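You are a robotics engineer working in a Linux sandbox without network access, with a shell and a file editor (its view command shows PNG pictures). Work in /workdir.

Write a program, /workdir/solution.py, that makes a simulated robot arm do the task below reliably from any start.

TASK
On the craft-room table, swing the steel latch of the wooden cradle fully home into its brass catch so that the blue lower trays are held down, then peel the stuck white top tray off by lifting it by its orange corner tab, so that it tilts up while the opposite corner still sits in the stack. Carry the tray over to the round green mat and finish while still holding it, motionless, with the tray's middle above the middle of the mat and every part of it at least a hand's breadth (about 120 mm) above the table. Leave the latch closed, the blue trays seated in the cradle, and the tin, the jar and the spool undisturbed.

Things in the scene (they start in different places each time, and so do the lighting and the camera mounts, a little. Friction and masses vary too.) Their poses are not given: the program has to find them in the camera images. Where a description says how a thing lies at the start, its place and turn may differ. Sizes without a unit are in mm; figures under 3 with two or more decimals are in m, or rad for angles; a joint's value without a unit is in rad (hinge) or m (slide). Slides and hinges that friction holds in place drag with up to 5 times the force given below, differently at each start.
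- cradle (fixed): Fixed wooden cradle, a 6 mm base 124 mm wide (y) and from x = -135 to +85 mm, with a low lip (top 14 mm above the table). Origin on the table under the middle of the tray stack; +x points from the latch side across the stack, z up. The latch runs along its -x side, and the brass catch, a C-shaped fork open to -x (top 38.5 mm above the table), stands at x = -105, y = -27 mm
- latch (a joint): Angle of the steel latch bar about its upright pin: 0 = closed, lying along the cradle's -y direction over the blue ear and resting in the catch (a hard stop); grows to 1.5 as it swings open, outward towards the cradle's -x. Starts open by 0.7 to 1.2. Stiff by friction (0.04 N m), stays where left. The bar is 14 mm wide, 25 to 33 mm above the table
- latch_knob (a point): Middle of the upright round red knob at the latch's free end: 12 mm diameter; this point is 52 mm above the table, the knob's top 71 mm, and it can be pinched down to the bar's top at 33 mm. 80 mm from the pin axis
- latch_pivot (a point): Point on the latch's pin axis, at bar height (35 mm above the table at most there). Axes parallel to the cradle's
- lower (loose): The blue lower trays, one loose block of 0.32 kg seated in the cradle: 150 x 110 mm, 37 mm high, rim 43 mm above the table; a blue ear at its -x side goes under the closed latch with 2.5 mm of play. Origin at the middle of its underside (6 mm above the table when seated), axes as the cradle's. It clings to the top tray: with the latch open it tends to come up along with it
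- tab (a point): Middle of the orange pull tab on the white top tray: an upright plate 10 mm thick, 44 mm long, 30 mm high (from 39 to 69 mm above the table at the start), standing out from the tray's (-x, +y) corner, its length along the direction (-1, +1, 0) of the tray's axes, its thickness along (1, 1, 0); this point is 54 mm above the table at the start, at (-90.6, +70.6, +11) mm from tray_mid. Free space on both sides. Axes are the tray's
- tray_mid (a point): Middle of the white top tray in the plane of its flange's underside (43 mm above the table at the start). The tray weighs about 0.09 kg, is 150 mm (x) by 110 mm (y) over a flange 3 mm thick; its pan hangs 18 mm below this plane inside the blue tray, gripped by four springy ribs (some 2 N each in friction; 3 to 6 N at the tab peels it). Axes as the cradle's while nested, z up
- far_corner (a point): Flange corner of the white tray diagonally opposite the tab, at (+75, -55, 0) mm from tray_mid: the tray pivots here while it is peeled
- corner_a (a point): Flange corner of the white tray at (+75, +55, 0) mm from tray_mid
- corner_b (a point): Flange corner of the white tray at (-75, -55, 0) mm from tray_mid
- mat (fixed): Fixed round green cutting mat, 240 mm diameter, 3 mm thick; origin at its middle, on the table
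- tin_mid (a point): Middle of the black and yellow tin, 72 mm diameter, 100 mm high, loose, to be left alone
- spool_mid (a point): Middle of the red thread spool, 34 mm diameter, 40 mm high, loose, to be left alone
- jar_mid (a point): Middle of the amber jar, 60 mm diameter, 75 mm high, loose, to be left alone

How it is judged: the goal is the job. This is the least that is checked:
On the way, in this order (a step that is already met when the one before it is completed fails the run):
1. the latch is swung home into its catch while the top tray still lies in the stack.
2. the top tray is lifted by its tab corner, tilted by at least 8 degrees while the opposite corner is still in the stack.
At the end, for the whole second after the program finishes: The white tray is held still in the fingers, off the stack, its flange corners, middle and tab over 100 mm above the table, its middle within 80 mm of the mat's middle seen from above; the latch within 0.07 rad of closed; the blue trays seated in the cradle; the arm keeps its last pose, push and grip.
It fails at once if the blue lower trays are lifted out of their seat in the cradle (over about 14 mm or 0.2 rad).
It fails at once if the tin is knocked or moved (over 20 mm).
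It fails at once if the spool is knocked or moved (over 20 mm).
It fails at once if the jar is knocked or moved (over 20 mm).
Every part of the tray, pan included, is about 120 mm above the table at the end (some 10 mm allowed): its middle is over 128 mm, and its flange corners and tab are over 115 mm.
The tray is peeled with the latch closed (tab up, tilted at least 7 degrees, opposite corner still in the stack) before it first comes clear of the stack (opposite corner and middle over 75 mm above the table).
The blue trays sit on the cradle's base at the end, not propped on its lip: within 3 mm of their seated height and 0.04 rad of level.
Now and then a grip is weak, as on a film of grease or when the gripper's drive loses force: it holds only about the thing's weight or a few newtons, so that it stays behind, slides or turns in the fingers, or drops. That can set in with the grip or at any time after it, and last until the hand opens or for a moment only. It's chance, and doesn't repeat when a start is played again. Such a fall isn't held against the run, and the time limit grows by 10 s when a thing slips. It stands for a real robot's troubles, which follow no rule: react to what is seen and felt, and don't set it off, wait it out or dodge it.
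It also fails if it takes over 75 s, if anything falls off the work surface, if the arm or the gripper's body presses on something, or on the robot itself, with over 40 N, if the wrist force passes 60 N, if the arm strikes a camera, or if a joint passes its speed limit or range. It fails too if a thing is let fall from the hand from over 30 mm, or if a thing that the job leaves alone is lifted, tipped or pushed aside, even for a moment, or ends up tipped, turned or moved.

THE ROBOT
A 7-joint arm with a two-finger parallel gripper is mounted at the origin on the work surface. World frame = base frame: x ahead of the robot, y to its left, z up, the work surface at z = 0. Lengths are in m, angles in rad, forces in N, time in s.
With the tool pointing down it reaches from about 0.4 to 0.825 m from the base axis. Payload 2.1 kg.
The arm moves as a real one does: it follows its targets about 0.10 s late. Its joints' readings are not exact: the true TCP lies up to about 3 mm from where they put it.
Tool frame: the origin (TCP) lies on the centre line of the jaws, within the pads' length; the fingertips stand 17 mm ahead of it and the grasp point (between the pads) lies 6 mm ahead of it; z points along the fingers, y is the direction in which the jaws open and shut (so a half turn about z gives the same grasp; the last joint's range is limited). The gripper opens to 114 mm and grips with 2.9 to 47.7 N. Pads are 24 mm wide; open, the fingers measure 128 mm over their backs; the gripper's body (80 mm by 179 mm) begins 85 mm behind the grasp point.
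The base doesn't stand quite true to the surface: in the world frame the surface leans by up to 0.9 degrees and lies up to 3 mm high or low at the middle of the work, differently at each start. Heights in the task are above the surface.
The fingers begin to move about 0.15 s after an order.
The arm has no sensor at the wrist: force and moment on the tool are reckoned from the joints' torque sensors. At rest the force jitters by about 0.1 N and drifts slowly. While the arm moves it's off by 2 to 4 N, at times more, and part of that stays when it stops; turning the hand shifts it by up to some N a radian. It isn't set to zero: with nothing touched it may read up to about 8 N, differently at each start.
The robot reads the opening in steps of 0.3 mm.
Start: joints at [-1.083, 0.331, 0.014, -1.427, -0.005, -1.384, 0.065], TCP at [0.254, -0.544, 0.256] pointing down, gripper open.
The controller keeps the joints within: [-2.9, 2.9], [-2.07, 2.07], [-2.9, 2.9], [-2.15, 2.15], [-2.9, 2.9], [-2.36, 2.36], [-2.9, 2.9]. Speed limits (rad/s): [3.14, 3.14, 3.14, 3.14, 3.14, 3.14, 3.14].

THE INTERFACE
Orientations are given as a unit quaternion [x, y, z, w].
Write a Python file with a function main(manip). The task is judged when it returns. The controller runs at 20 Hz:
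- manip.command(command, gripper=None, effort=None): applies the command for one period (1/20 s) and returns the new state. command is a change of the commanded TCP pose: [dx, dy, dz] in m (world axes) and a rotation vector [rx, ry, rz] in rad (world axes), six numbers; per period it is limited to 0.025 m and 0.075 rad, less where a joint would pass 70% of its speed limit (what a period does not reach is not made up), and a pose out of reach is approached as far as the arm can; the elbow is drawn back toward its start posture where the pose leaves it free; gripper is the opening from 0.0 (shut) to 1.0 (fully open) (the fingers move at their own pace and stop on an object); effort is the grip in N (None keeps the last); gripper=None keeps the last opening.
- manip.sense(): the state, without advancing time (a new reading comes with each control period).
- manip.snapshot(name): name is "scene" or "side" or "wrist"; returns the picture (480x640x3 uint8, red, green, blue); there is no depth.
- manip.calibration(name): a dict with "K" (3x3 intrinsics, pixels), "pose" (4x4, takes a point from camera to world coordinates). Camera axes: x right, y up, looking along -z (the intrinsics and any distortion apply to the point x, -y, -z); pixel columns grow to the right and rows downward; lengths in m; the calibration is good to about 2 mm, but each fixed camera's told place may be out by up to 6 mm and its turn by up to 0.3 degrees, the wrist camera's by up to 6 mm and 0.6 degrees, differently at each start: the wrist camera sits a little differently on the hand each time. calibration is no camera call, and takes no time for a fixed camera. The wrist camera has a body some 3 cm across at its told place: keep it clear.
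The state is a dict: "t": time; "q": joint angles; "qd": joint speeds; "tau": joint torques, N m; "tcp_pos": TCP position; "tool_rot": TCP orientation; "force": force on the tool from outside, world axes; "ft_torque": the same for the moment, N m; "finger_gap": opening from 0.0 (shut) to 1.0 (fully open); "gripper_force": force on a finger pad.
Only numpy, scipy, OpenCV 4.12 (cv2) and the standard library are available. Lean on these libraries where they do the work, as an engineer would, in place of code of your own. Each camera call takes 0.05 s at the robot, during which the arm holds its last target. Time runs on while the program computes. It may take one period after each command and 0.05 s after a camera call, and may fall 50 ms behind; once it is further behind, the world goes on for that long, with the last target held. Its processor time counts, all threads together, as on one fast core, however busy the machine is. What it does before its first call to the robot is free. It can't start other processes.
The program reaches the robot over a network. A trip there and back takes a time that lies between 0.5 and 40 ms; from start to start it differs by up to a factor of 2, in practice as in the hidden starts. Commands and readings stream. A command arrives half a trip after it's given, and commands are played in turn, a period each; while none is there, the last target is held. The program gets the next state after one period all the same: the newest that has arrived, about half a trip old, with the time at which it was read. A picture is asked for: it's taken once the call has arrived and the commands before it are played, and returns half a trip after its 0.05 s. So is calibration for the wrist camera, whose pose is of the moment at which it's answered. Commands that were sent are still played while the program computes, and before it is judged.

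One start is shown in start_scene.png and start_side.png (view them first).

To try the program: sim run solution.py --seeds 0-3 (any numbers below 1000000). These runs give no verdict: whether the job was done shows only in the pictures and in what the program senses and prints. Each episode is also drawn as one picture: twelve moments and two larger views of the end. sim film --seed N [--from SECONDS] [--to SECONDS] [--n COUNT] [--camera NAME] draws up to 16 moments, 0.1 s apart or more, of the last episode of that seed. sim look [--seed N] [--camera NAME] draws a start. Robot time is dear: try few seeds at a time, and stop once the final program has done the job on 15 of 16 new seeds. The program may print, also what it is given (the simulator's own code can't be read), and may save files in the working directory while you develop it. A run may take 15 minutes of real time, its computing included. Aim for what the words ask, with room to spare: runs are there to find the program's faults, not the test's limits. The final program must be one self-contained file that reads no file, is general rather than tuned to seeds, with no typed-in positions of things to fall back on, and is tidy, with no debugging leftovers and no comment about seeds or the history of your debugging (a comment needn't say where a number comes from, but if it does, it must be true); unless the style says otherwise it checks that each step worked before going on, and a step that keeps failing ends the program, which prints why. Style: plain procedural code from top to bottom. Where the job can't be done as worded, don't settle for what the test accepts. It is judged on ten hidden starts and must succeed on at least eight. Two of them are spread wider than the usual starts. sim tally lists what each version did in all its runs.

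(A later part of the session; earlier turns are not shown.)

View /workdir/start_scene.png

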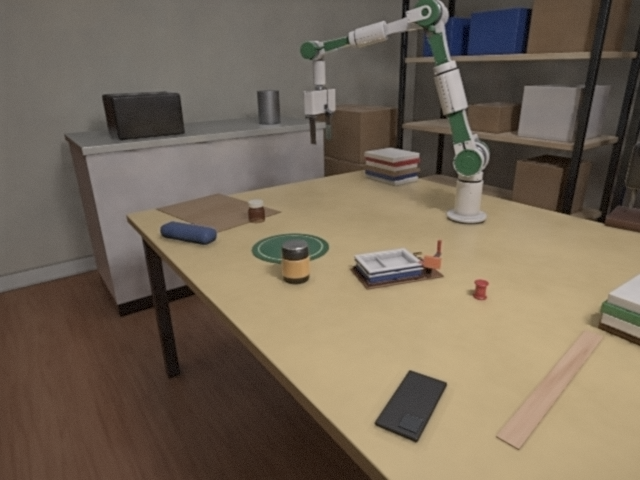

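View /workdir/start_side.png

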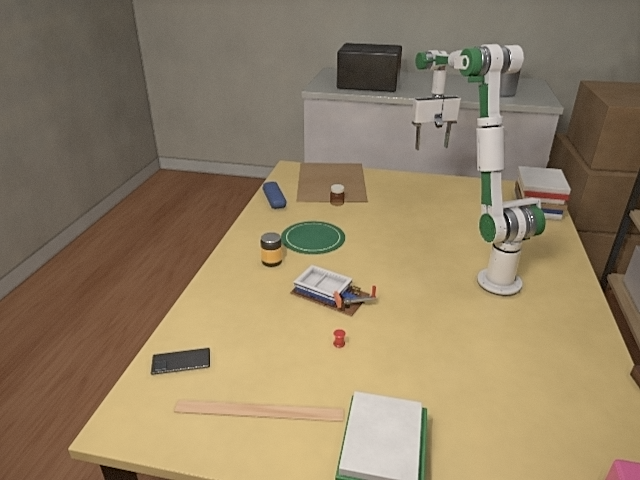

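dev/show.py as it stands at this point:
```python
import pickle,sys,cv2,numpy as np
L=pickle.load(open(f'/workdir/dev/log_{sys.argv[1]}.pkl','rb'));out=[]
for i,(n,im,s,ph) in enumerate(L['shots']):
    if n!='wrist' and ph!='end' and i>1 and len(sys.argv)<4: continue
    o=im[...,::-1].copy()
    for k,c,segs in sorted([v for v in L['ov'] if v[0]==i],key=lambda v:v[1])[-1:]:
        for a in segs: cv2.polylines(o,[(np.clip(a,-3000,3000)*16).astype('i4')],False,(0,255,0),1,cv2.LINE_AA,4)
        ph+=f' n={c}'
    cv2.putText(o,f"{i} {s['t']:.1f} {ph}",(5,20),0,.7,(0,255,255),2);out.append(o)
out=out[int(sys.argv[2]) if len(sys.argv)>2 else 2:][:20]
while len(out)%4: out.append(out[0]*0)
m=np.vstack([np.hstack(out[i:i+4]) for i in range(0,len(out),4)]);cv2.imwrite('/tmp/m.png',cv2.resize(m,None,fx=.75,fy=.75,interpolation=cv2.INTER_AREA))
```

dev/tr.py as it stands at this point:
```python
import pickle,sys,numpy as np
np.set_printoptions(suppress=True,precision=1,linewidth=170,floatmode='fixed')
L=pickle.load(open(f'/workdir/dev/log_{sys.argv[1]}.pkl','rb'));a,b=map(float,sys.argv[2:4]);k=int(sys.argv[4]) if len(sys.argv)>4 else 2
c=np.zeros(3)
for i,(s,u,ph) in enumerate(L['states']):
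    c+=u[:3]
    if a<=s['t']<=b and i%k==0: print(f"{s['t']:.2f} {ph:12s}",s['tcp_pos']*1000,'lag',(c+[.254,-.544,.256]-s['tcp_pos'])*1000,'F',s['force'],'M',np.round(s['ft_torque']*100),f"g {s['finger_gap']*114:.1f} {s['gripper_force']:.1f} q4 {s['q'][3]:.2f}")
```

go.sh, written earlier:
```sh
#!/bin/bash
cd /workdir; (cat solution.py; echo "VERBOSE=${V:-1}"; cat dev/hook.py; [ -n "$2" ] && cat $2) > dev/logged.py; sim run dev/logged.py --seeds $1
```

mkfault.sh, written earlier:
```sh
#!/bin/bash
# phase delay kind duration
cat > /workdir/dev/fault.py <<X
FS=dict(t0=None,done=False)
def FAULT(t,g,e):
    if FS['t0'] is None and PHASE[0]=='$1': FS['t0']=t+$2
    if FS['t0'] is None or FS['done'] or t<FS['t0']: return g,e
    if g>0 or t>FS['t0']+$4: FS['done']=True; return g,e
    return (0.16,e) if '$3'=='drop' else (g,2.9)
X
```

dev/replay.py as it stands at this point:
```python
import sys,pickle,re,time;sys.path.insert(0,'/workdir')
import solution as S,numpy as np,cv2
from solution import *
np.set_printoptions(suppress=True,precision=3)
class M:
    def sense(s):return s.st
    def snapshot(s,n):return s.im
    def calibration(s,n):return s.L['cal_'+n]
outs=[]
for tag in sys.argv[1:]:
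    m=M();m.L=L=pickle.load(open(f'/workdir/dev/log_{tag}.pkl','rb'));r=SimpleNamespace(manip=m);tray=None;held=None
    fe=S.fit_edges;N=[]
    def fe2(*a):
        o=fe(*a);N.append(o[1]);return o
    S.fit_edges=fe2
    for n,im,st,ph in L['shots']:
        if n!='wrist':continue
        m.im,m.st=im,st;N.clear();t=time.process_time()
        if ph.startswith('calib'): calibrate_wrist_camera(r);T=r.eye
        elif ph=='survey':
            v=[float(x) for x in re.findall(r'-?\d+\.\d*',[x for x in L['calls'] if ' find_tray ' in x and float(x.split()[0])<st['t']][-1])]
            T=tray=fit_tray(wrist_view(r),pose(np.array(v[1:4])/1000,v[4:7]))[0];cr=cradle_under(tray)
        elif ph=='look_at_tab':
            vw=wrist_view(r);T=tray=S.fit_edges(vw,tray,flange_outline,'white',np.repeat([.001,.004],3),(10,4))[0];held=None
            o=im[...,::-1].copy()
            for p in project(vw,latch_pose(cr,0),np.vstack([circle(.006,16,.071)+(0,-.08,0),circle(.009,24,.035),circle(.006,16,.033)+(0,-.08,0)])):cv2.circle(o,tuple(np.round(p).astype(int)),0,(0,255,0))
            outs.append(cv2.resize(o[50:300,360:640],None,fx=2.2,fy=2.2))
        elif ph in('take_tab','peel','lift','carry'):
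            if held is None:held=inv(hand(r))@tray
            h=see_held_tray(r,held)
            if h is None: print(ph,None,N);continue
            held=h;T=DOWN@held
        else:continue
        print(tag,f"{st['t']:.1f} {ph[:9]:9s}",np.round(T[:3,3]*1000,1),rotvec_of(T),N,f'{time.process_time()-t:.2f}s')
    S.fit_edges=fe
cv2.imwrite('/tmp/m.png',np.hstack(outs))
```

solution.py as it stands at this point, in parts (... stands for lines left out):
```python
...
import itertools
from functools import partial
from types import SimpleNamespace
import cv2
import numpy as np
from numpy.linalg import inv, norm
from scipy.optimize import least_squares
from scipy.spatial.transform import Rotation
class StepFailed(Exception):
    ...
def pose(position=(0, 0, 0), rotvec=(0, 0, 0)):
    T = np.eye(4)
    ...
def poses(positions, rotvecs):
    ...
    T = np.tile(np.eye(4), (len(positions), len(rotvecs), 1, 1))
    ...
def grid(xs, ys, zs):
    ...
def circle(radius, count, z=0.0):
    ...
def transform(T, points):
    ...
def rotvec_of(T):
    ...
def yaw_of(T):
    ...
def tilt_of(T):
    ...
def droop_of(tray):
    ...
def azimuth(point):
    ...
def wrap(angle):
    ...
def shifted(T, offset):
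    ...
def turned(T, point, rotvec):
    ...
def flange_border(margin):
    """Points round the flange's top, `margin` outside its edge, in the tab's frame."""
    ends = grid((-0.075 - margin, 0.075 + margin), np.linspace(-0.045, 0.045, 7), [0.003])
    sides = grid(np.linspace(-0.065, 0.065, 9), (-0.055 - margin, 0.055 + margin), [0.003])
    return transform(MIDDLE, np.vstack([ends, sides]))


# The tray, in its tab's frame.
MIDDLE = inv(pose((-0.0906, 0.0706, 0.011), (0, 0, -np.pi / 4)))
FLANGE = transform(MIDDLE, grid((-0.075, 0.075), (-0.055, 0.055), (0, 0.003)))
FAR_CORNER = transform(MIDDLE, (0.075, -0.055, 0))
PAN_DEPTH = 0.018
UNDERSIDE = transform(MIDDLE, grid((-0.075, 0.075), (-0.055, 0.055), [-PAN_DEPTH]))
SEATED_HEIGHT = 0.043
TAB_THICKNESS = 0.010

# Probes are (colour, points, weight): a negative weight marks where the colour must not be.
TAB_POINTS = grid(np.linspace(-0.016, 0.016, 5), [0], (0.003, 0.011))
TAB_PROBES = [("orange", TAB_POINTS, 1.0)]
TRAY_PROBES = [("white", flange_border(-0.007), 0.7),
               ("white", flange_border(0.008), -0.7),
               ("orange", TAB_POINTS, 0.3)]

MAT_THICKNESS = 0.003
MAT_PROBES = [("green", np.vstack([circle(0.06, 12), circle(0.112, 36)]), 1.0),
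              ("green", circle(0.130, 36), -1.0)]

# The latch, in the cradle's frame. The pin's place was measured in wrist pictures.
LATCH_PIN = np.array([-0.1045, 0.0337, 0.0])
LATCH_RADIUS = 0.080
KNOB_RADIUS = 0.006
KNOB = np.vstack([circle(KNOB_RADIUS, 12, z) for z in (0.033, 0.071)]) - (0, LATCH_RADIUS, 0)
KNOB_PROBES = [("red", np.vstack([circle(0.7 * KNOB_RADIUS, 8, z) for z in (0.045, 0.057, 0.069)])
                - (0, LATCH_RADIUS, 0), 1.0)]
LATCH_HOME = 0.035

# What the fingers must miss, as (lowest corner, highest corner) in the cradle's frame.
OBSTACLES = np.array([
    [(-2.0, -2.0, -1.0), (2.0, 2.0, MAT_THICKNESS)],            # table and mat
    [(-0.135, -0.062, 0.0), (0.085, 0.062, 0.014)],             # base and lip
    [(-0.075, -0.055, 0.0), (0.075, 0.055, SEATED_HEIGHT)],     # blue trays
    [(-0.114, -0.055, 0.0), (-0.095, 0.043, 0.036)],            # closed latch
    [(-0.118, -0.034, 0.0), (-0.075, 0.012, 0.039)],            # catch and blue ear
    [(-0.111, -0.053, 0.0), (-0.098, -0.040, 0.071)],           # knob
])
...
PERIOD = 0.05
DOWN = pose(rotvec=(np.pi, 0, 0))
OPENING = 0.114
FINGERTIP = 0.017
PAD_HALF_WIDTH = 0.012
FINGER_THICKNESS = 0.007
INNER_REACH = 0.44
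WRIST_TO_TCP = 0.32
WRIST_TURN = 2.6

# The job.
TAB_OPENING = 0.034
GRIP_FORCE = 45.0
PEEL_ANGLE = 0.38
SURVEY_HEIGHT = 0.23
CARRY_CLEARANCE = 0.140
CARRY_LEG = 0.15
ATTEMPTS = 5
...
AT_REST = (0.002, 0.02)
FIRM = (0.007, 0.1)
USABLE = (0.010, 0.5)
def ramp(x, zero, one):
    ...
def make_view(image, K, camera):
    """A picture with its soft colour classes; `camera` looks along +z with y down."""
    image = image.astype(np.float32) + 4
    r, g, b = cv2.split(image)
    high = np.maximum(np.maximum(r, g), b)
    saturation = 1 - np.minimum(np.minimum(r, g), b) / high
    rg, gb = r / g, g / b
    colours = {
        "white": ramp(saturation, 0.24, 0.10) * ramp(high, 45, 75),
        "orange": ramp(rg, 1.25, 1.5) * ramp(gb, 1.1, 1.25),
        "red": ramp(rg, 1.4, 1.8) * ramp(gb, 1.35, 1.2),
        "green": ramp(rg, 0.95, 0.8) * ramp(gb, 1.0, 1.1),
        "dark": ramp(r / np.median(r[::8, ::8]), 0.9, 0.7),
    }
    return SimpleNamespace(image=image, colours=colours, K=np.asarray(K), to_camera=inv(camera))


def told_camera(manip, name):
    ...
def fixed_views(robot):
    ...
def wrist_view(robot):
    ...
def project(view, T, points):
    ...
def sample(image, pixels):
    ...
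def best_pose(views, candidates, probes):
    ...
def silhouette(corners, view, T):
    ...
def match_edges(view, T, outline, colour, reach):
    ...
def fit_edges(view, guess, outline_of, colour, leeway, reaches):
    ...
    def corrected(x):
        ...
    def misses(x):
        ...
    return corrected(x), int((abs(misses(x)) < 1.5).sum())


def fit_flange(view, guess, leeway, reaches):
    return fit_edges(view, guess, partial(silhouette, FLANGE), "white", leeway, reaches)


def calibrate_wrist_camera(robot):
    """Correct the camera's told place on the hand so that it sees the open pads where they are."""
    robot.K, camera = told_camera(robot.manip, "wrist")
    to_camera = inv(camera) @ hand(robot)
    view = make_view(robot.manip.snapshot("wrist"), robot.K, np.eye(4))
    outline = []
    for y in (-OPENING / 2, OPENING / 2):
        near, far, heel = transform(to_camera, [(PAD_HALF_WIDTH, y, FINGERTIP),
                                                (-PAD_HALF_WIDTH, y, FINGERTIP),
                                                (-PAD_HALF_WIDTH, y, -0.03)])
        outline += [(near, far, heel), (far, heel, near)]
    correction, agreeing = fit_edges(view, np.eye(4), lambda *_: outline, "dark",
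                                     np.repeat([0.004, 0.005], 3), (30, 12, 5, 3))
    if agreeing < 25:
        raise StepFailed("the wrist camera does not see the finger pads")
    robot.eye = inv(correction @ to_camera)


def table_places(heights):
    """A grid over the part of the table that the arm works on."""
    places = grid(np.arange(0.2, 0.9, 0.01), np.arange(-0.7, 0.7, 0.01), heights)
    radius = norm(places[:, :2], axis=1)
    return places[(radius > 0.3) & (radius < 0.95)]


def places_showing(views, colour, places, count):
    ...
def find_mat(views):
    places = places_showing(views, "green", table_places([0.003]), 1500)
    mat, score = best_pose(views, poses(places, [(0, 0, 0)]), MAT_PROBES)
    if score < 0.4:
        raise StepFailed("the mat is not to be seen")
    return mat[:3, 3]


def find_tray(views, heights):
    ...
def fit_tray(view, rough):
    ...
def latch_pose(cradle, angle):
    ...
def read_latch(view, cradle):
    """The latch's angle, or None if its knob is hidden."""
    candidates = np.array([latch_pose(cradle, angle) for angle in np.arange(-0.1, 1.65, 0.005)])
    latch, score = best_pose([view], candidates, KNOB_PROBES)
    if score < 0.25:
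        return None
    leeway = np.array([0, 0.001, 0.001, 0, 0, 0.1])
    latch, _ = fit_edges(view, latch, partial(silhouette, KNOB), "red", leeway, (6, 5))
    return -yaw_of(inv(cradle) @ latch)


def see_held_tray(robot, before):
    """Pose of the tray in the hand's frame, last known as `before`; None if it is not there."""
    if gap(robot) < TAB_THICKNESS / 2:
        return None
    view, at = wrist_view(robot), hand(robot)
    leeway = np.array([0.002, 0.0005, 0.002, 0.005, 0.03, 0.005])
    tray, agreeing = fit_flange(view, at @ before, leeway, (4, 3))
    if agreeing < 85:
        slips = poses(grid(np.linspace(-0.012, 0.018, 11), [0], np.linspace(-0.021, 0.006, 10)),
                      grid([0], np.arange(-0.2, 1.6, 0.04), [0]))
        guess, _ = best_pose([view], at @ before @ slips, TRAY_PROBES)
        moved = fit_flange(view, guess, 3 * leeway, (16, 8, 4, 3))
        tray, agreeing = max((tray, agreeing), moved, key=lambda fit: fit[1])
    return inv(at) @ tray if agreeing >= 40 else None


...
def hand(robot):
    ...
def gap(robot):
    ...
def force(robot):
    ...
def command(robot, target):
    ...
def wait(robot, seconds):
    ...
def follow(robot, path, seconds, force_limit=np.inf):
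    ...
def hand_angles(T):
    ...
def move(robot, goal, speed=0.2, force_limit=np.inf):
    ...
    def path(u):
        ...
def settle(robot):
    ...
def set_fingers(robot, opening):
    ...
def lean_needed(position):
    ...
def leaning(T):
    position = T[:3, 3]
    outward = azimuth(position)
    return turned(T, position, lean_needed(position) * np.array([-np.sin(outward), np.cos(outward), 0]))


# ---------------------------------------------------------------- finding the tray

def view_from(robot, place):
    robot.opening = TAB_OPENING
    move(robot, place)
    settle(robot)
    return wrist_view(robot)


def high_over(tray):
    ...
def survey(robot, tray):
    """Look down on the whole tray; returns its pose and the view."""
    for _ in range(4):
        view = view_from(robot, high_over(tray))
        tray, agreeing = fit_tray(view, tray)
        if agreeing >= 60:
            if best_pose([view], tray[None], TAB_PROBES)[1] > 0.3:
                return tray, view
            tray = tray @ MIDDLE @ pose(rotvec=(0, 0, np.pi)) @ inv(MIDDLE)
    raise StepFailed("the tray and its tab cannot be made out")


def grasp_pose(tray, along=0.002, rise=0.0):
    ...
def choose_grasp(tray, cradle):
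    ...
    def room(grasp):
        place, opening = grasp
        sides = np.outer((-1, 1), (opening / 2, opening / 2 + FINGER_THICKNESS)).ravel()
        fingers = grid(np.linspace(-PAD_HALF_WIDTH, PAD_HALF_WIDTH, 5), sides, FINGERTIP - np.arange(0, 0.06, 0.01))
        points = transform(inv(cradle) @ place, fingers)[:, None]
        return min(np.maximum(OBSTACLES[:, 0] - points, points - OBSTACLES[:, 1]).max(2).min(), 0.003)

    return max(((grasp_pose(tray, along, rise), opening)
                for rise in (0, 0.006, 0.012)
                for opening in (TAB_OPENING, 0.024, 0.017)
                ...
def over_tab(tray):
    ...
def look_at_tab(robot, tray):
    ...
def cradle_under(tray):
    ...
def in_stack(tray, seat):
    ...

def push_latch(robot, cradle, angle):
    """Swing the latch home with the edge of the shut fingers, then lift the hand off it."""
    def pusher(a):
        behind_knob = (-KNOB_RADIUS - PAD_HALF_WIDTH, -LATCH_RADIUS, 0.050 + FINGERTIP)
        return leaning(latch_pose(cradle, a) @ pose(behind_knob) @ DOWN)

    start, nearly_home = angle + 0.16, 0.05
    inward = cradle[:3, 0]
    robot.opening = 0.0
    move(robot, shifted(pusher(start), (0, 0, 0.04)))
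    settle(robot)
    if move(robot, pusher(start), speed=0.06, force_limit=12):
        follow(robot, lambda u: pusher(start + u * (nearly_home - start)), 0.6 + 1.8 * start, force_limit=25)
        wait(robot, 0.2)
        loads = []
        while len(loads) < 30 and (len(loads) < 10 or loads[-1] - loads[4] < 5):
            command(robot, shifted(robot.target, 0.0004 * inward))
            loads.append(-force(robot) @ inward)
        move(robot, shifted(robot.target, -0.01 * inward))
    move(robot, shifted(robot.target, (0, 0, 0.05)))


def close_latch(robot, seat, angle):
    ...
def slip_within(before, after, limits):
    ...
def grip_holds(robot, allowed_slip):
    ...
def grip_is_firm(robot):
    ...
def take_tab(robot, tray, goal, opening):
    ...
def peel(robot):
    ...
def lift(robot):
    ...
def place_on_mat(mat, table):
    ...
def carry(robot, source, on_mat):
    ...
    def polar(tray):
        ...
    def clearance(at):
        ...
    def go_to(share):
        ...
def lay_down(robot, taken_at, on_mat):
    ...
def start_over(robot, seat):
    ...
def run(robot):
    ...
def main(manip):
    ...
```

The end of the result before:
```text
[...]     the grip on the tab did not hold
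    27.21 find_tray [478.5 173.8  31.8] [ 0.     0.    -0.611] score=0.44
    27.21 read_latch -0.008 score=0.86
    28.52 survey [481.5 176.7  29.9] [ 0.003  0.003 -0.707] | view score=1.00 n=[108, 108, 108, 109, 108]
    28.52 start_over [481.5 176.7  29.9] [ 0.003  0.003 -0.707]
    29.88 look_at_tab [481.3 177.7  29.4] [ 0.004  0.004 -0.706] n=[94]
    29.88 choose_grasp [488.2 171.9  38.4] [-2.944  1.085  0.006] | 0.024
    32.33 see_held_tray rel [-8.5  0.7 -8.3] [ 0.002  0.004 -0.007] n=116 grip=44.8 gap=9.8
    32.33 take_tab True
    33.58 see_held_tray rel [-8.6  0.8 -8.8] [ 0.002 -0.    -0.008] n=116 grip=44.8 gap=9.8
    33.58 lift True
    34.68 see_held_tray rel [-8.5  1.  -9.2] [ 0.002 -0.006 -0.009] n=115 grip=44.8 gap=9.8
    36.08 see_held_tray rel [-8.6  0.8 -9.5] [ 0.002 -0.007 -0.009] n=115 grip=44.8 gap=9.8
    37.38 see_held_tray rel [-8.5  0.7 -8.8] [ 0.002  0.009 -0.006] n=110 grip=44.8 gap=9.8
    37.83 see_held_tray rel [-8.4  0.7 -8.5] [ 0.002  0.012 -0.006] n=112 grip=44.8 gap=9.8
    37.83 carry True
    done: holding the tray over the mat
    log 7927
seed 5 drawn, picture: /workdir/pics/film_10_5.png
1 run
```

```bash
cd /workdir; python3 - <<'E'
s=open('/workdir/solution.py').read()
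def rep(a,b):
    global s
    assert a in s,a
    s=s.replace(a,b)
def between(a,b,new):
    global s
    i=s.index(a);j=s.index(b,i);s=s[:i]+new+s[j:]
rep("[(-0.114, -0.055, 0.0), (-0.095, 0.043, 0.036)]","[(-0.113, -0.055, 0.0), (-0.097, 0.041, 0.035)]")
rep("for opening in (TAB_OPENING, 0.024, 0.017)","for opening in (0.030, 0.023, 0.017)")
rep("TAB_OPENING","VIEW_OPENING")
rep("    if score < 0.4:\n","    if score < 0.25:\n")
between("    def pusher(a):","    start, nearly_home",'''    def pusher(a):
        knob = latch_pose(cradle, a) @ pose((0, -LATCH_RADIUS, 0.050 + FINGERTIP))
        turn = wrap(yaw_of(cradle) - azimuth(knob[:3, 3])) - a
        askew = pose(rotvec=(0, 0, np.clip(turn, -WRIST_TURN, WRIST_TURN) - turn))
        return leaning(knob @ askew @ pose((-KNOB_RADIUS - PAD_HALF_WIDTH, 0, 0)) @ DOWN)

''')
between("def calibrate_wrist_camera","def table_places",'''def fit_pads(robot):
    """The wrist camera's pose on the hand, corrected to see the open pads where they are; or None."""
    robot.K, camera = told_camera(robot.manip, "wrist")
    to_camera = inv(camera) @ hand(robot)
    view = make_view(robot.manip.snapshot("wrist"), robot.K, np.eye(4))
    outline = []
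    for y in (-OPENING / 2, OPENING / 2):
        near, far, heel = transform(to_camera, [(PAD_HALF_WIDTH, y, FINGERTIP),
                                                (-PAD_HALF_WIDTH, y, FINGERTIP),
                                                (-PAD_HALF_WIDTH, y, -0.03)])
        outline += [(near, far, heel), (far, heel, near)]
    correction, agreeing = fit_edges(view, np.eye(4), lambda *_: outline, "dark",
                                     np.repeat([0.004, 0.005], 3), (30, 12, 5, 3))
    return inv(correction @ to_camera) if agreeing >= 30 else None


''')
rep('''def view_from(robot''','''def calibrate_wrist_camera(robot):
    """Fit the pads, swinging on to another background if they do not stand out."""
    for _ in range(3):
        robot.eye = fit_pads(robot)
        if robot.eye is not None:
            return
        move(robot, turned(robot.target, (0, 0, 0), (0, 0, -0.12)))
        settle(robot)
    raise StepFailed("the wrist camera does not see the finger pads")


def view_from(robot''')
between("        if agreeing >= 60:\n            if best_pose","    raise StepFailed(\"the tray and its tab",'''        if agreeing >= 60:
            # The outline fits just as well after half a turn; only the tab tells the two apart.
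            other = tray @ MIDDLE @ pose(rotvec=(0, 0, np.pi)) @ inv(MIDDLE)
            score, other_score = (best_pose([view], T[None], TAB_PROBES)[1] for T in (tray, other))
            if score > max(other_score, 0.2):
                return tray, view
            tray = other
''')
open('/workdir/solution.py','w').write(s)
E
python3 dev/show.py 8949 11; dev/mkfault.sh carry 2.0 weak 0.3; dev/go.sh 7 dev/fault.py
```

View /tmp/m.png

```text
seed 7: ran (58.86 s, 1.05 s of it while the program computed)
  peaks (forces smoothed over 0.04 s; joint_speed as a share of its limit): {'wrist_N': 11.09, 'joint_speed': 0.53}
  printed:
    0.10 find_mat [ 0.56  -0.05   0.003] score=0.57
    0.23 find_tray [403.  385.3  54. ] [ 0.    0.   -0.96] score=0.56
    0.28 calibrate_wrist_camera None n=[42]
    5.28 survey [398.7 382.8  59.1] [ 0.007  0.004 -1.026] | view score=0.00 n=[112, 112, 112, 112, 113]
    5.28 read_latch 0.951 score=0.61
    13.03 push_latch None
    14.58 read_latch -0.006 score=0.81
    15.63 look_at_tab [399.9 383.4  57.3] [ 0.01   0.006 -1.026] n=[99]
    15.63 choose_grasp [400.9 381.7  60.3] [-2.729  1.537  0.009] | 0.030
    18.09 see_held_tray rel [-1.4  0.3 -3.4] [-0.001  0.004 -0.001] n=116 grip=45.0 gap=9.8
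    18.09 take_tab True
    20.84 see_held_tray rel [-1.7  0.  -6.5] [-0.    -0.023  0.001] n=111 grip=45.0 gap=9.8
    21.09 see_held_tray rel [-1.5 -0.1 -7.8] [-0.    -0.036  0.001] n=112 grip=5.6 gap=10.1
    21.09 peel False
    the grip on the tab did not hold
    22.49 lay_down None
    25.56 find_tray [403.  375.3  58.4] [ 0.    0.   -0.96] score=0.54
    25.56 read_latch -0.011 score=0.74
    26.73 survey [399.8 381.2  69.5] [ 0.122 -0.046 -1.021] | view score=0.00 n=[112, 112, 112, 112, 114]
    26.73 start_over [399.8 381.2  69.5] [ 0.122 -0.046 -1.021]
    28.07 look_at_tab [401.2 381.9  68.1] [ 0.125 -0.044 -1.021] n=[99]
    28.07 choose_grasp [402.  379.9  71. ] [-2.635  1.478 -0.064] | 0.030
    30.52 see_held_tray rel [-1.4  0.5 -2.4] [-0.001  0.002 -0.   ] n=117 grip=45.0 gap=9.8
    30.52 take_tab True
    33.27 see_held_tray rel [-1.2  0.3 -3.5] [-0.001 -0.001 -0.003] n=106 grip=45.0 gap=9.8
    33.27 peel True
    34.58 see_held_tray rel [-1.2  0.3 -3.2] [-0.001 -0.002 -0.002] n=95 grip=45.0 gap=9.8
    34.58 lift True
    35.98 see_held_tray rel [-1.2  0.6 -2.2] [-0.001  0.004 -0.001] n=100 grip=45.0 gap=9.8
    37.53 see_held_tray rel [-1.3  1.  -7.3] [-0.01   0.808 -0.005] n=128 grip=45.0 gap=9.8
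    37.53 carry False
    the grip on the tab did not hold
    42.28 lay_down None
    46.44 find_tray [455.2 -44.2  33.4] [ 0.     0.    -0.087] score=0.34
    46.44 read_latch -0.001 score=0.81
    48.79 survey [448.9 -57.   32.6] [ 0.006 -0.005 -0.086] | view score=0.00 n=[110, 108, 109, 110, 110]
    48.79 start_over [448.9 -57.   32.6] [ 0.006 -0.005 -0.086]
    50.19 look_at_tab [449.2 -55.3  31.2] [ 0.007 -0.003 -0.086] n=[101]
    50.19 choose_grasp [451.2 -55.5  34.2] [-3.132  0.134 -0.005] | 0.030
    52.69 see_held_tray rel [ 0.4  0.6 -2.8] [-0.    -0.004 -0.   ] n=116 grip=45.0 gap=9.8
    52.69 take_tab True
    53.94 see_held_tray rel [ 0.5  0.7 -2.8] [-0.    -0.005 -0.001] n=113 grip=45.0 gap=9.8
    53.94 lift True
    55.05 see_held_tray rel [ 0.6  0.7 -2.8] [-0.     0.002 -0.001] n=111 grip=45.0 gap=9.8
    55.90 see_held_tray rel [ 0.7  0.7 -2.7] [-0.     0.002 -0.001] n=111 grip=45.0 gap=9.8
    56.35 see_held_tray rel [ 0.7  0.8 -2.6] [-0.     0.003 -0.001] n=112 grip=45.0 gap=9.8
    56.35 carry True
    done: holding the tray over the mat
    log 2001
seed 7 drawn, picture: /workdir/pics/film_11_7.png
1 run
```

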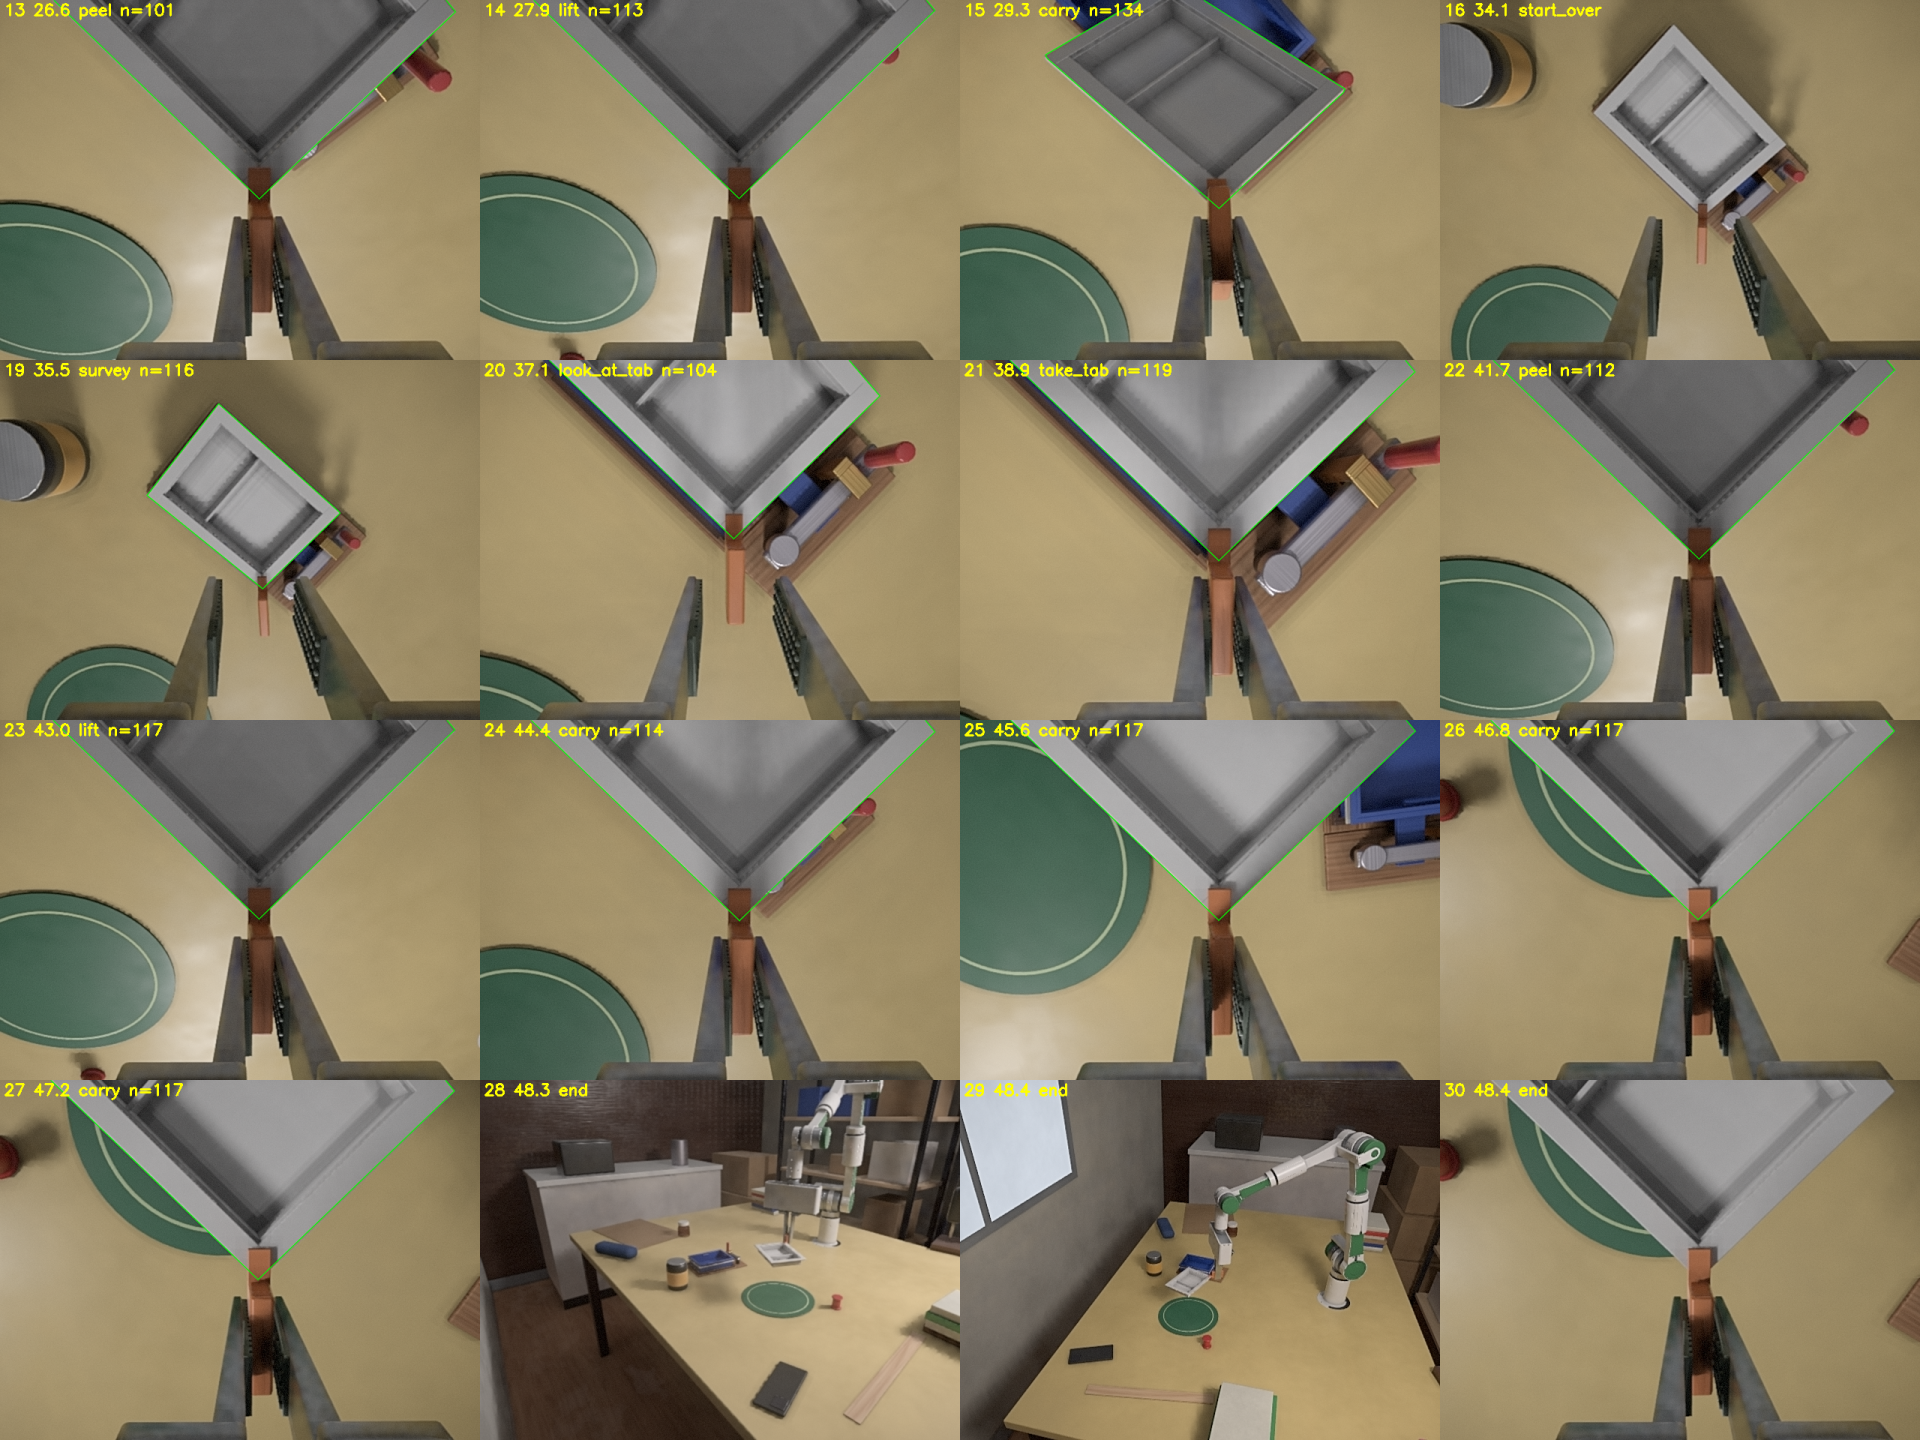

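```bash
cd /workdir; python3 dev/tr.py 2001 40.2 42.8 3; python3 - <<'E'
s=open('/workdir/solution.py').read()
def rep(a,b):
    global s
    assert a in s,a
    s=s.replace(a,b)
def between(a,b,new):
    global s
    i=s.index(a);j=s.index(b,i);s=s[:i]+new+s[j:]
between("TAB_POINTS =","MAT_THICK",'''TRAY_PROBES = [("white", flange_border(-0.007), 0.7),
               ("white", flange_border(0.008), -0.7),
               ("orange", grid(np.linspace(-0.016, 0.016, 5), [0], (0.003, 0.011)), 0.3)]
TAB_ROOT = grid((0.028, 0.030, 0.032), (-0.002, 0, 0.002), [-0.006])
TAB_ROOT_PROBES = [("orange", TAB_ROOT, 1.0), ("white", TAB_ROOT, -1.0)]

''')
between("            # The outline fits just","    raise StepFailed(\"the tray and its tab",'''            # The outline fits just as well after half a turn; only the tab tells the two apart.
            if best_pose([view], tray[None], TAB_ROOT_PROBES)[1] > -0.2:
                return tray, view
            tray = tray @ MIDDLE @ pose(rotvec=(0, 0, np.pi)) @ inv(MIDDLE)
''')
rep("ramp(rg, 1.25, 1.5) * ramp(gb, 1.1, 1.25)","ramp(rg, 1.2, 1.45) * ramp(gb, 1.08, 1.22)")
between("    leeway = np.array([0.002, 0.0005","    return inv(at) @ tray if",'''    leeway = np.array([0.0005, 0.0005, 0.0003, 0.005, 0.03, 0.005])
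    tray, agreeing = fit_flange(view, at @ before, leeway, (4, 3))
    if agreeing < 85:
        slips = poses(grid(np.linspace(-0.012, 0.018, 11), [0], np.linspace(-0.021, 0.006, 10)),
                      grid([0], np.arange(-0.2, 1.6, 0.04), [0]))
        guess, _ = best_pose([view], at @ before @ slips, TRAY_PROBES)
        leeway = np.array([0.006, 0.0015, 0.006, 0.015, 0.1, 0.015])
        moved, agreeing_moved = fit_flange(view, guess, leeway, (16, 8, 4, 3))
        if agreeing_moved > agreeing + 10:
            tray, agreeing = moved, agreeing_moved
''')
open('/workdir/solution.py','w').write(s)
r=open('/workdir/dev/replay.py').read()
r=r.replace("S.fit_edges(vw,tray,flange_outline,'white',np.repeat([.001,.004],3),(10,4))","fit_flange(vw,tray,np.repeat([.0015,.006],3),(10,4))")
r=r.replace(";cr=cradle_under(tray)",";cr=cradle_under(tray);N.append([round(float(best_pose([wrist_view(r)],t[None],TAB_ROOT_PROBES)[1]),2) for t in (T,T@MIDDLE@pose(rotvec=(0,0,np.pi))@inv(MIDDLE))])")
r=r.replace("        elif ph in('take_tab'","        elif ph in('take_tab'").replace("print(tag,f","if ph[:4] not in('cali','look'):print(tag,f").replace(",f'{time.process_time()-t:.2f}s'","")
open('/workdir/dev/replay.py','w').write(r)
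E
python3 dev/replay.py 1595 0580 1834 9310 2297 8949 7927 2001
```

```text
40.28 lay_down     [438.8 -30.2 126.4] lag [  8.1 -16.8   4.8] F [-2.3  1.8 -1.1] M [20.0 33.0 19.0] g 9.8 45.0 q4 -1.96
40.43 lay_down     [440.4 -40.8 127.1] lag [  6.7 -12.0   4.1] F [-2.7  1.2 -1.7] M [17.0 37.0 19.0] g 9.8 45.0 q4 -1.95
40.58 lay_down     [444.1 -49.1 129.1] lag [ 3.1 -5.2  2.1] F [-2.6  0.4 -2.5] M [-2.0 44.0 13.0] g 9.8 45.0 q4 -1.95
40.73 lay_down     [445.5 -52.0 130.0] lag [ 1.7 -2.3  1.0] F [-1.8  0.4 -1.7] M [ 2.0 30.0  9.0] g 9.8 45.0 q4 -1.95
40.88 lay_down     [446.8 -52.6 129.7] lag [ 0.4 -1.7 -1.8] F [-3.1 -0.3 -1.0] M [-3.0 42.0 11.0] g 9.8 45.0 q4 -1.95
41.03 lay_down     [449.4 -53.9 126.1] lag [-2.3 -0.4 -6.3] F [-2.3  0.2 -0.7] M [ 2.0 36.0 11.0] g 9.8 45.0 q4 -1.95
41.18 lay_down     [451.7 -54.7 116.4] lag [-4.5  0.4 -9.4] F [-3.3 -0.1  5.7] M [ 11.0 -26.0  11.0] g 9.8 45.0 q4 -1.96
41.33 lay_down     [449.6 -54.5 101.4] lag [ -2.5   0.2 -10.3] F [-4.2  0.5  5.6] M [ 20.0 -18.0  18.0] g 9.8 45.0 q4 -1.98
41.48 lay_down     [448.1 -54.3  84.1] lag [-0.9 -0.0 -9.4] F [-2.7 -1.2  6.1] M [  1.0 -42.0   2.0] g 9.8 45.0 q4 -2.00
41.63 lay_down     [447.3 -54.1  68.1] lag [-0.2 -0.2 -7.5] F [-3.3  0.8  5.1] M [ 21.0 -32.0  14.0] g 9.8 45.0 q4 -2.01
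41.78 lay_down     [447.0 -54.1  55.6] lag [ 0.1 -0.2 -4.7] F [-3.5 -0.3  3.5] M [  5.0 -26.0   9.0] g 9.8 45.0 q4 -2.02
41.93 lay_down     [446.9 -54.0  48.0] lag [ 0.2 -0.3 -1.8] F [-1.9 -0.2  2.8] M [  1.0 -36.0   4.0] g 9.8 45.0 q4 -2.03
42.08 lay_down     [447.0 -54.0  45.3] lag [ 0.2 -0.3  0.2] F [-3.4 -1.8  3.2] M [-16.0 -22.0  -0.0] g 9.8 45.0 q4 -2.03
42.23 lay_down     [447.1 -54.0  45.0] lag [ 0.1 -0.3  0.4] F [-3.2 -1.5  3.1] M [-13.0 -24.0   2.0] g 9.8 45.0 q4 -2.03
42.38              [447.1 -54.0  45.0] lag [ 0.1 -0.3  0.4] F [-3.5 -1.8  3.2] M [-15.0 -20.0   1.0] g 9.8 45.0 q4 -2.03
42.53              [445.5 -53.7  44.1] lag [ 1.7 -0.6  1.3] F [-1.5 -1.0  0.9] M [-6.0 10.0  0.0] g 18.1 0.0 q4 -2.03
42.68              [445.7 -53.7  44.0] lag [ 1.5 -0.6  1.5] F [-1.4 -1.5  0.5] M [-15.0  13.0  -2.0] g 29.3 0.0 q4 -2.03
1595 2.7 survey    [ 525.5 -119.5   55.3] [-0.     0.004 -1.218] [118, 118, 118, 118, 118, [1.0, -1.0]]
1595 13.2 take_tab  [-1.8  0.2 -2.5] [ 0.    -0.003 -0.002] [122]
1595 15.9 peel      [-1.7 -0.  -2.7] [ 0.002  0.002 -0.002] [113]
1595 17.1 carry     [-1.5 -0.  -2.9] [ 0.003 -0.003 -0.003] [115]
1595 17.9 carry     [-1.9  0.2 -2.8] [ 0.004 -0.002 -0.003] [117]
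1595 19.4 carry     [-1.6  0.7 -2.8] [ 0.003 -0.009 -0.004] [120]
1595 20.8 carry     [-1.6  0.6 -2.8] [ 0.002 -0.007 -0.004] [117]
1595 21.4 carry     [-1.6  0.6 -2.7] [ 0.002 -0.006 -0.004] [118]
0580 4.0 survey    [488.2 195.3  55.8] [-0.014  0.018 -0.374] [108, 108, 108, 108, 108, [1.0, -1.0]]
0580 14.9 take_tab  [-2.2  0.2 -2.6] [-0.    -0.002  0.001] [122]
0580 18.2 peel      [-2.   0.2 -2.6] [-0.  0. -0.] [120]
0580 19.7 lift      [-2.   0.3 -2.6] [-0.     0.002 -0.   ] [121]
0580 21.0 carry     [-1.9  0.1 -2.6] [-0.     0.003  0.001] [120]
0580 21.2 carry     [-1.9  0.1 -2.6] [-0.     0.003  0.002] [120]
1834 4.0 survey    [527.4 191.9  50.2] [ 0.011 -0.023 -0.709] [109, 109, 109, 110, 109, [1.0, -1.0]]
1834 14.8 take_tab  [-1.6  0.2 -3.3] [-0.002 -0.001 -0.002] [116]
1834 18.0 peel      [-1.5  0.4 -3.3] [-0.002  0.    -0.007] [101]
1834 19.5 lift      [-0.4  0.2 -3.4] [-0.001  0.05  -0.007] [102]
1834 19.8 lift      [-0.4  0.2 -3.4] [-0.001  0.054 -0.007] [101]
1834 21.0 carry     [-0.9  0.5 -3.3] [-0.001  0.07  -0.005] [114]
1834 21.3 carry     [-0.9  0.5 -3.3] [-0.001  0.07  -0.005] [113]
1834 22.6 carry     [-0.9  0.8 -3.4] [-0.001  0.069 -0.007] [114]
1834 22.8 carry     [-0.9  0.9 -3.4] [-0.     0.067 -0.008] [114]
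1834 24.0 carry     [-1.   0.7 -3.4] [ 0.     0.068 -0.007] [114]
1834 25.2 carry     [-0.9  0.8 -3.5] [ 0.001  0.073 -0.006] [111]
1834 25.6 carry     [-0.9  0.8 -3.5] [ 0.001  0.072 -0.007] [113]
9310 3.1 survey    [552.1  -8.8  53.7] [ 0.002  0.007 -1.151] [109, 109, 109, 109, 109, [1.0, -1.0]]
9310 13.7 take_tab  [-1.8  0.2 -2.3] [ 0.001 -0.004 -0.006] [123]
9310 20.6 survey    [552.4  -8.3  53.2] [-0.006  0.003 -1.162] [118, 118, 118, 118, 118, [1.0, -1.0]]
9310 23.6 take_tab  [-1.   0.4 -2.8] [ 0.002 -0.003 -0.002] [121]
9310 26.3 peel      [-0.9  0.  -3. ] [ 0.003  0.    -0.003] [117]
9310 26.6 peel      [-0.9 -0.  -3.2] [ 0.005 -0.002 -0.003] [115]
9310 27.9 lift      [-0.7 -0.1 -3.3] [ 0.006 -0.009 -0.002] [121]
9310 29.2 carry     [-0.9  0.4 -3.2] [ 0.005 -0.012 -0.004] [120]
9310 29.4 carry     [-0.9  0.5 -3.2] [ 0.004 -0.011 -0.005] [119]
9310 30.8 carry     [ 2.1  0.5 -7. ] [-0.002  0.874 -0.007] [6, 140]
9310 38.2 survey    [522.2 194.9  34.2] [ 0.009 -0.007  0.376] [107, 107, 107, 107, 107, [1.0, -1.0]]
9310 41.3 take_tab  [ 0.5  0.4 -2.5] [ 0.001  0.001 -0.005] [120]
9310 42.5 lift      [ 0.5  0.5 -2.5] [ 0.001  0.002 -0.006] [120]
9310 43.6 carry     [ 0.6  0.6 -2.5] [ 0.001  0.005 -0.006] [116]
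9310 44.4 carry     [ 0.6  0.6 -2.5] [ 0.001  0.005 -0.006] [117]
9310 44.9 carry     [ 0.6  0.6 -2.5] [ 0.001  0.005 -0.006] [117]
2297 3.1 survey    [523.   27.6  56.4] [-0.017  0.003 -1.154] [110, 109, 110, 110, 110, [1.0, -1.0]]
2297 13.6 take_tab  [-2.3  0.4 -2.7] [ 0.001  0.005 -0.   ] [115]
2297 16.3 peel      [-1.8  0.3 -2.8] [ 0.001  0.011 -0.003] [108]
2297 17.6 lift      [-1.7  0.4 -2.9] [ 0.001  0.005 -0.003] [109]
2297 18.9 carry     [-2.1  0.6 -2.8] [ 0.001 -0.002 -0.001] [110]
2297 25.2 survey    [527.   92.   34.4] [-0.005  0.006 -0.349] [110, 110, 110, 110, 110, [1.0, -1.0]]
2297 28.3 take_tab  [-1.7  0.7 -2.3] [ 0.     0.002 -0.002] [113]
2297 29.5 lift      [-1.2  1.  -2.4] [ 0.001  0.046 -0.003] [107]
2297 29.8 lift      [-1.3  1.  -2.4] [ 0.002  0.072 -0.004] [110]
2297 30.9 carry     [-1.3  1.  -2.5] [ 0.003  0.081 -0.004] [111]
2297 32.0 carry     [-1.2  1.1 -2.6] [ 0.003  0.084 -0.003] [108]
2297 32.5 carry     [-1.2  1.1 -2.6] [ 0.004  0.083 -0.004] [108]
8949 3.7 survey    [536.4   2.9  58.1] [-0.004  0.015 -0.892] [111, 112, 112, 111, 111, [1.0, -1.0]]
8949 15.6 take_tab  [-1.6  0.2 -3. ] [ 0.001 -0.001 -0.002] [119]
8949 20.5 survey    [534.6   2.2  60.7] [-0.013  0.018 -0.892] [113, 112, 113, 113, 113, [1.0, -1.0]]
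8949 23.9 take_tab  [-1.   0.3 -2.5] [ 0.003 -0.001  0.   ] [118]
8949 26.6 peel      [-0.5  0.1 -2.5] [ 0.002  0.002 -0.002] [99]
8949 27.9 lift      [-0.2  0.2 -2.5] [ 0.001  0.005 -0.001] [114]
8949 29.3 carry     [ 2.5 -1.  -6.8] [ 0.011  0.766 -0.003] [9, 134]
8949 35.5 survey    [536.9  -0.3  57.7] [-0.14  -0.072 -0.89 ] [116, 116, 116, 116, 115, [1.0, -1.0]]
8949 38.9 take_tab  [-1.1  0.2 -2.3] [ 0.001 -0.001  0.002] [120]
8949 41.7 peel      [-0.3  0.2 -2.2] [-0.     0.007  0.001] [112]
8949 43.0 lift      [-0.3  0.2 -2.1] [-0.001  0.016  0.001] [114]
8949 44.4 carry     [-1.  0. -2.] [-0.001  0.007  0.002] [115]
8949 45.6 carry     [-0.9  0.4 -2. ] [-0.002  0.002  0.002] [117]
8949 46.8 carry     [-0.6  0.7 -2. ] [-0.002  0.004  0.001] [117]
8949 47.2 carry     [-0.6  0.7 -2. ] [-0.002  0.004  0.001] [118]
7927 5.0 survey    [455.9 334.1  57.2] [ 0.005  0.002 -0.98 ] [110, 109, 109, 110, 110, [1.0, -1.0]]
7927 17.4 take_tab  [ 7.1  0.1 -3. ] [-0.001  0.006 -0.006] [97]
7927 20.1 peel      [ 7.2  0.4 -3. ] [-0.001 -0.001 -0.008] [95]
7927 21.4 lift      [ 7.3  0.6 -3. ] [-0.001 -0.005 -0.009] [94]
7927 22.8 carry     [ 7.2  0.5 -3. ] [-0.001  0.002 -0.008] [96]
carry None []
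7927 28.4 survey    [481.4 176.7  29.9] [ 0.003  0.003 -0.707] [108, 108, 108, 109, 108, [1.0, -1.0]]
7927 32.3 take_tab  [-8.6  0.6 -8.8] [ 0.001  0.    -0.006] [116]
7927 33.6 lift      [-8.6  0.8 -8.8] [ 0.001  0.001 -0.008] [116]
7927 34.7 carry     [-8.4  1.  -8.9] [ 0.002 -0.002 -0.009] [115]
7927 36.1 carry     [-8.5  0.8 -8.9] [ 0.002 -0.001 -0.009] [115]
7927 37.4 carry     [-8.5  0.7 -8.9] [ 0.002  0.008 -0.006] [111]
7927 37.8 carry     [-8.5  0.7 -8.9] [ 0.002  0.009 -0.006] [112]
2001 5.2 survey    [398.7 382.8  59.1] [ 0.007  0.004 -1.026] [112, 112, 112, 112, 113, [1.0, -1.0]]
2001 18.1 take_tab  [-1.5  0.3 -3.7] [-0.002  0.001 -0.001] [117]
2001 20.8 peel      [-1.   0.1 -3.8] [-0.001 -0.017  0.001] [108]
2001 21.1 peel      [-0.5  0.1 -3.9] [ 0.   -0.03  0.  ] [108]
2001 26.6 survey    [399.8 381.2  69.6] [ 0.122 -0.046 -1.021] [112, 112, 112, 112, 114, [1.0, -1.0]]
2001 30.5 take_tab  [-1.4  0.5 -2.4] [-0.002  0.001 -0.   ] [117]
2001 33.3 peel      [-1.   0.3 -2.5] [-0.001  0.008 -0.003] [106]
2001 34.6 lift      [-1.   0.3 -2.6] [-0.001  0.004 -0.003] [97]
2001 36.0 carry     [-1.3  0.6 -2.5] [-0.001 -0.    -0.001] [99]
2001 37.5 carry     [-1.2  1.  -7. ] [-0.01   0.81  -0.006] [25, 127]
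2001 48.7 survey    [448.9 -57.   32.7] [ 0.005 -0.005 -0.086] [110, 108, 109, 110, 110, [1.0, -1.0]]
2001 52.7 take_tab  [ 0.4  0.6 -2.6] [-0.    -0.002 -0.   ] [116]
2001 53.9 lift      [ 0.5  0.7 -2.6] [-0.    -0.003 -0.001] [113]
2001 55.0 carry     [ 0.6  0.7 -2.6] [-0.     0.003 -0.001] [111]
2001 55.9 carry     [ 0.7  0.7 -2.6] [-0.     0.002 -0.001] [111]
2001 56.4 carry     [ 0.7  0.7 -2.6] [-0.     0.003 -0.001] [112]
```

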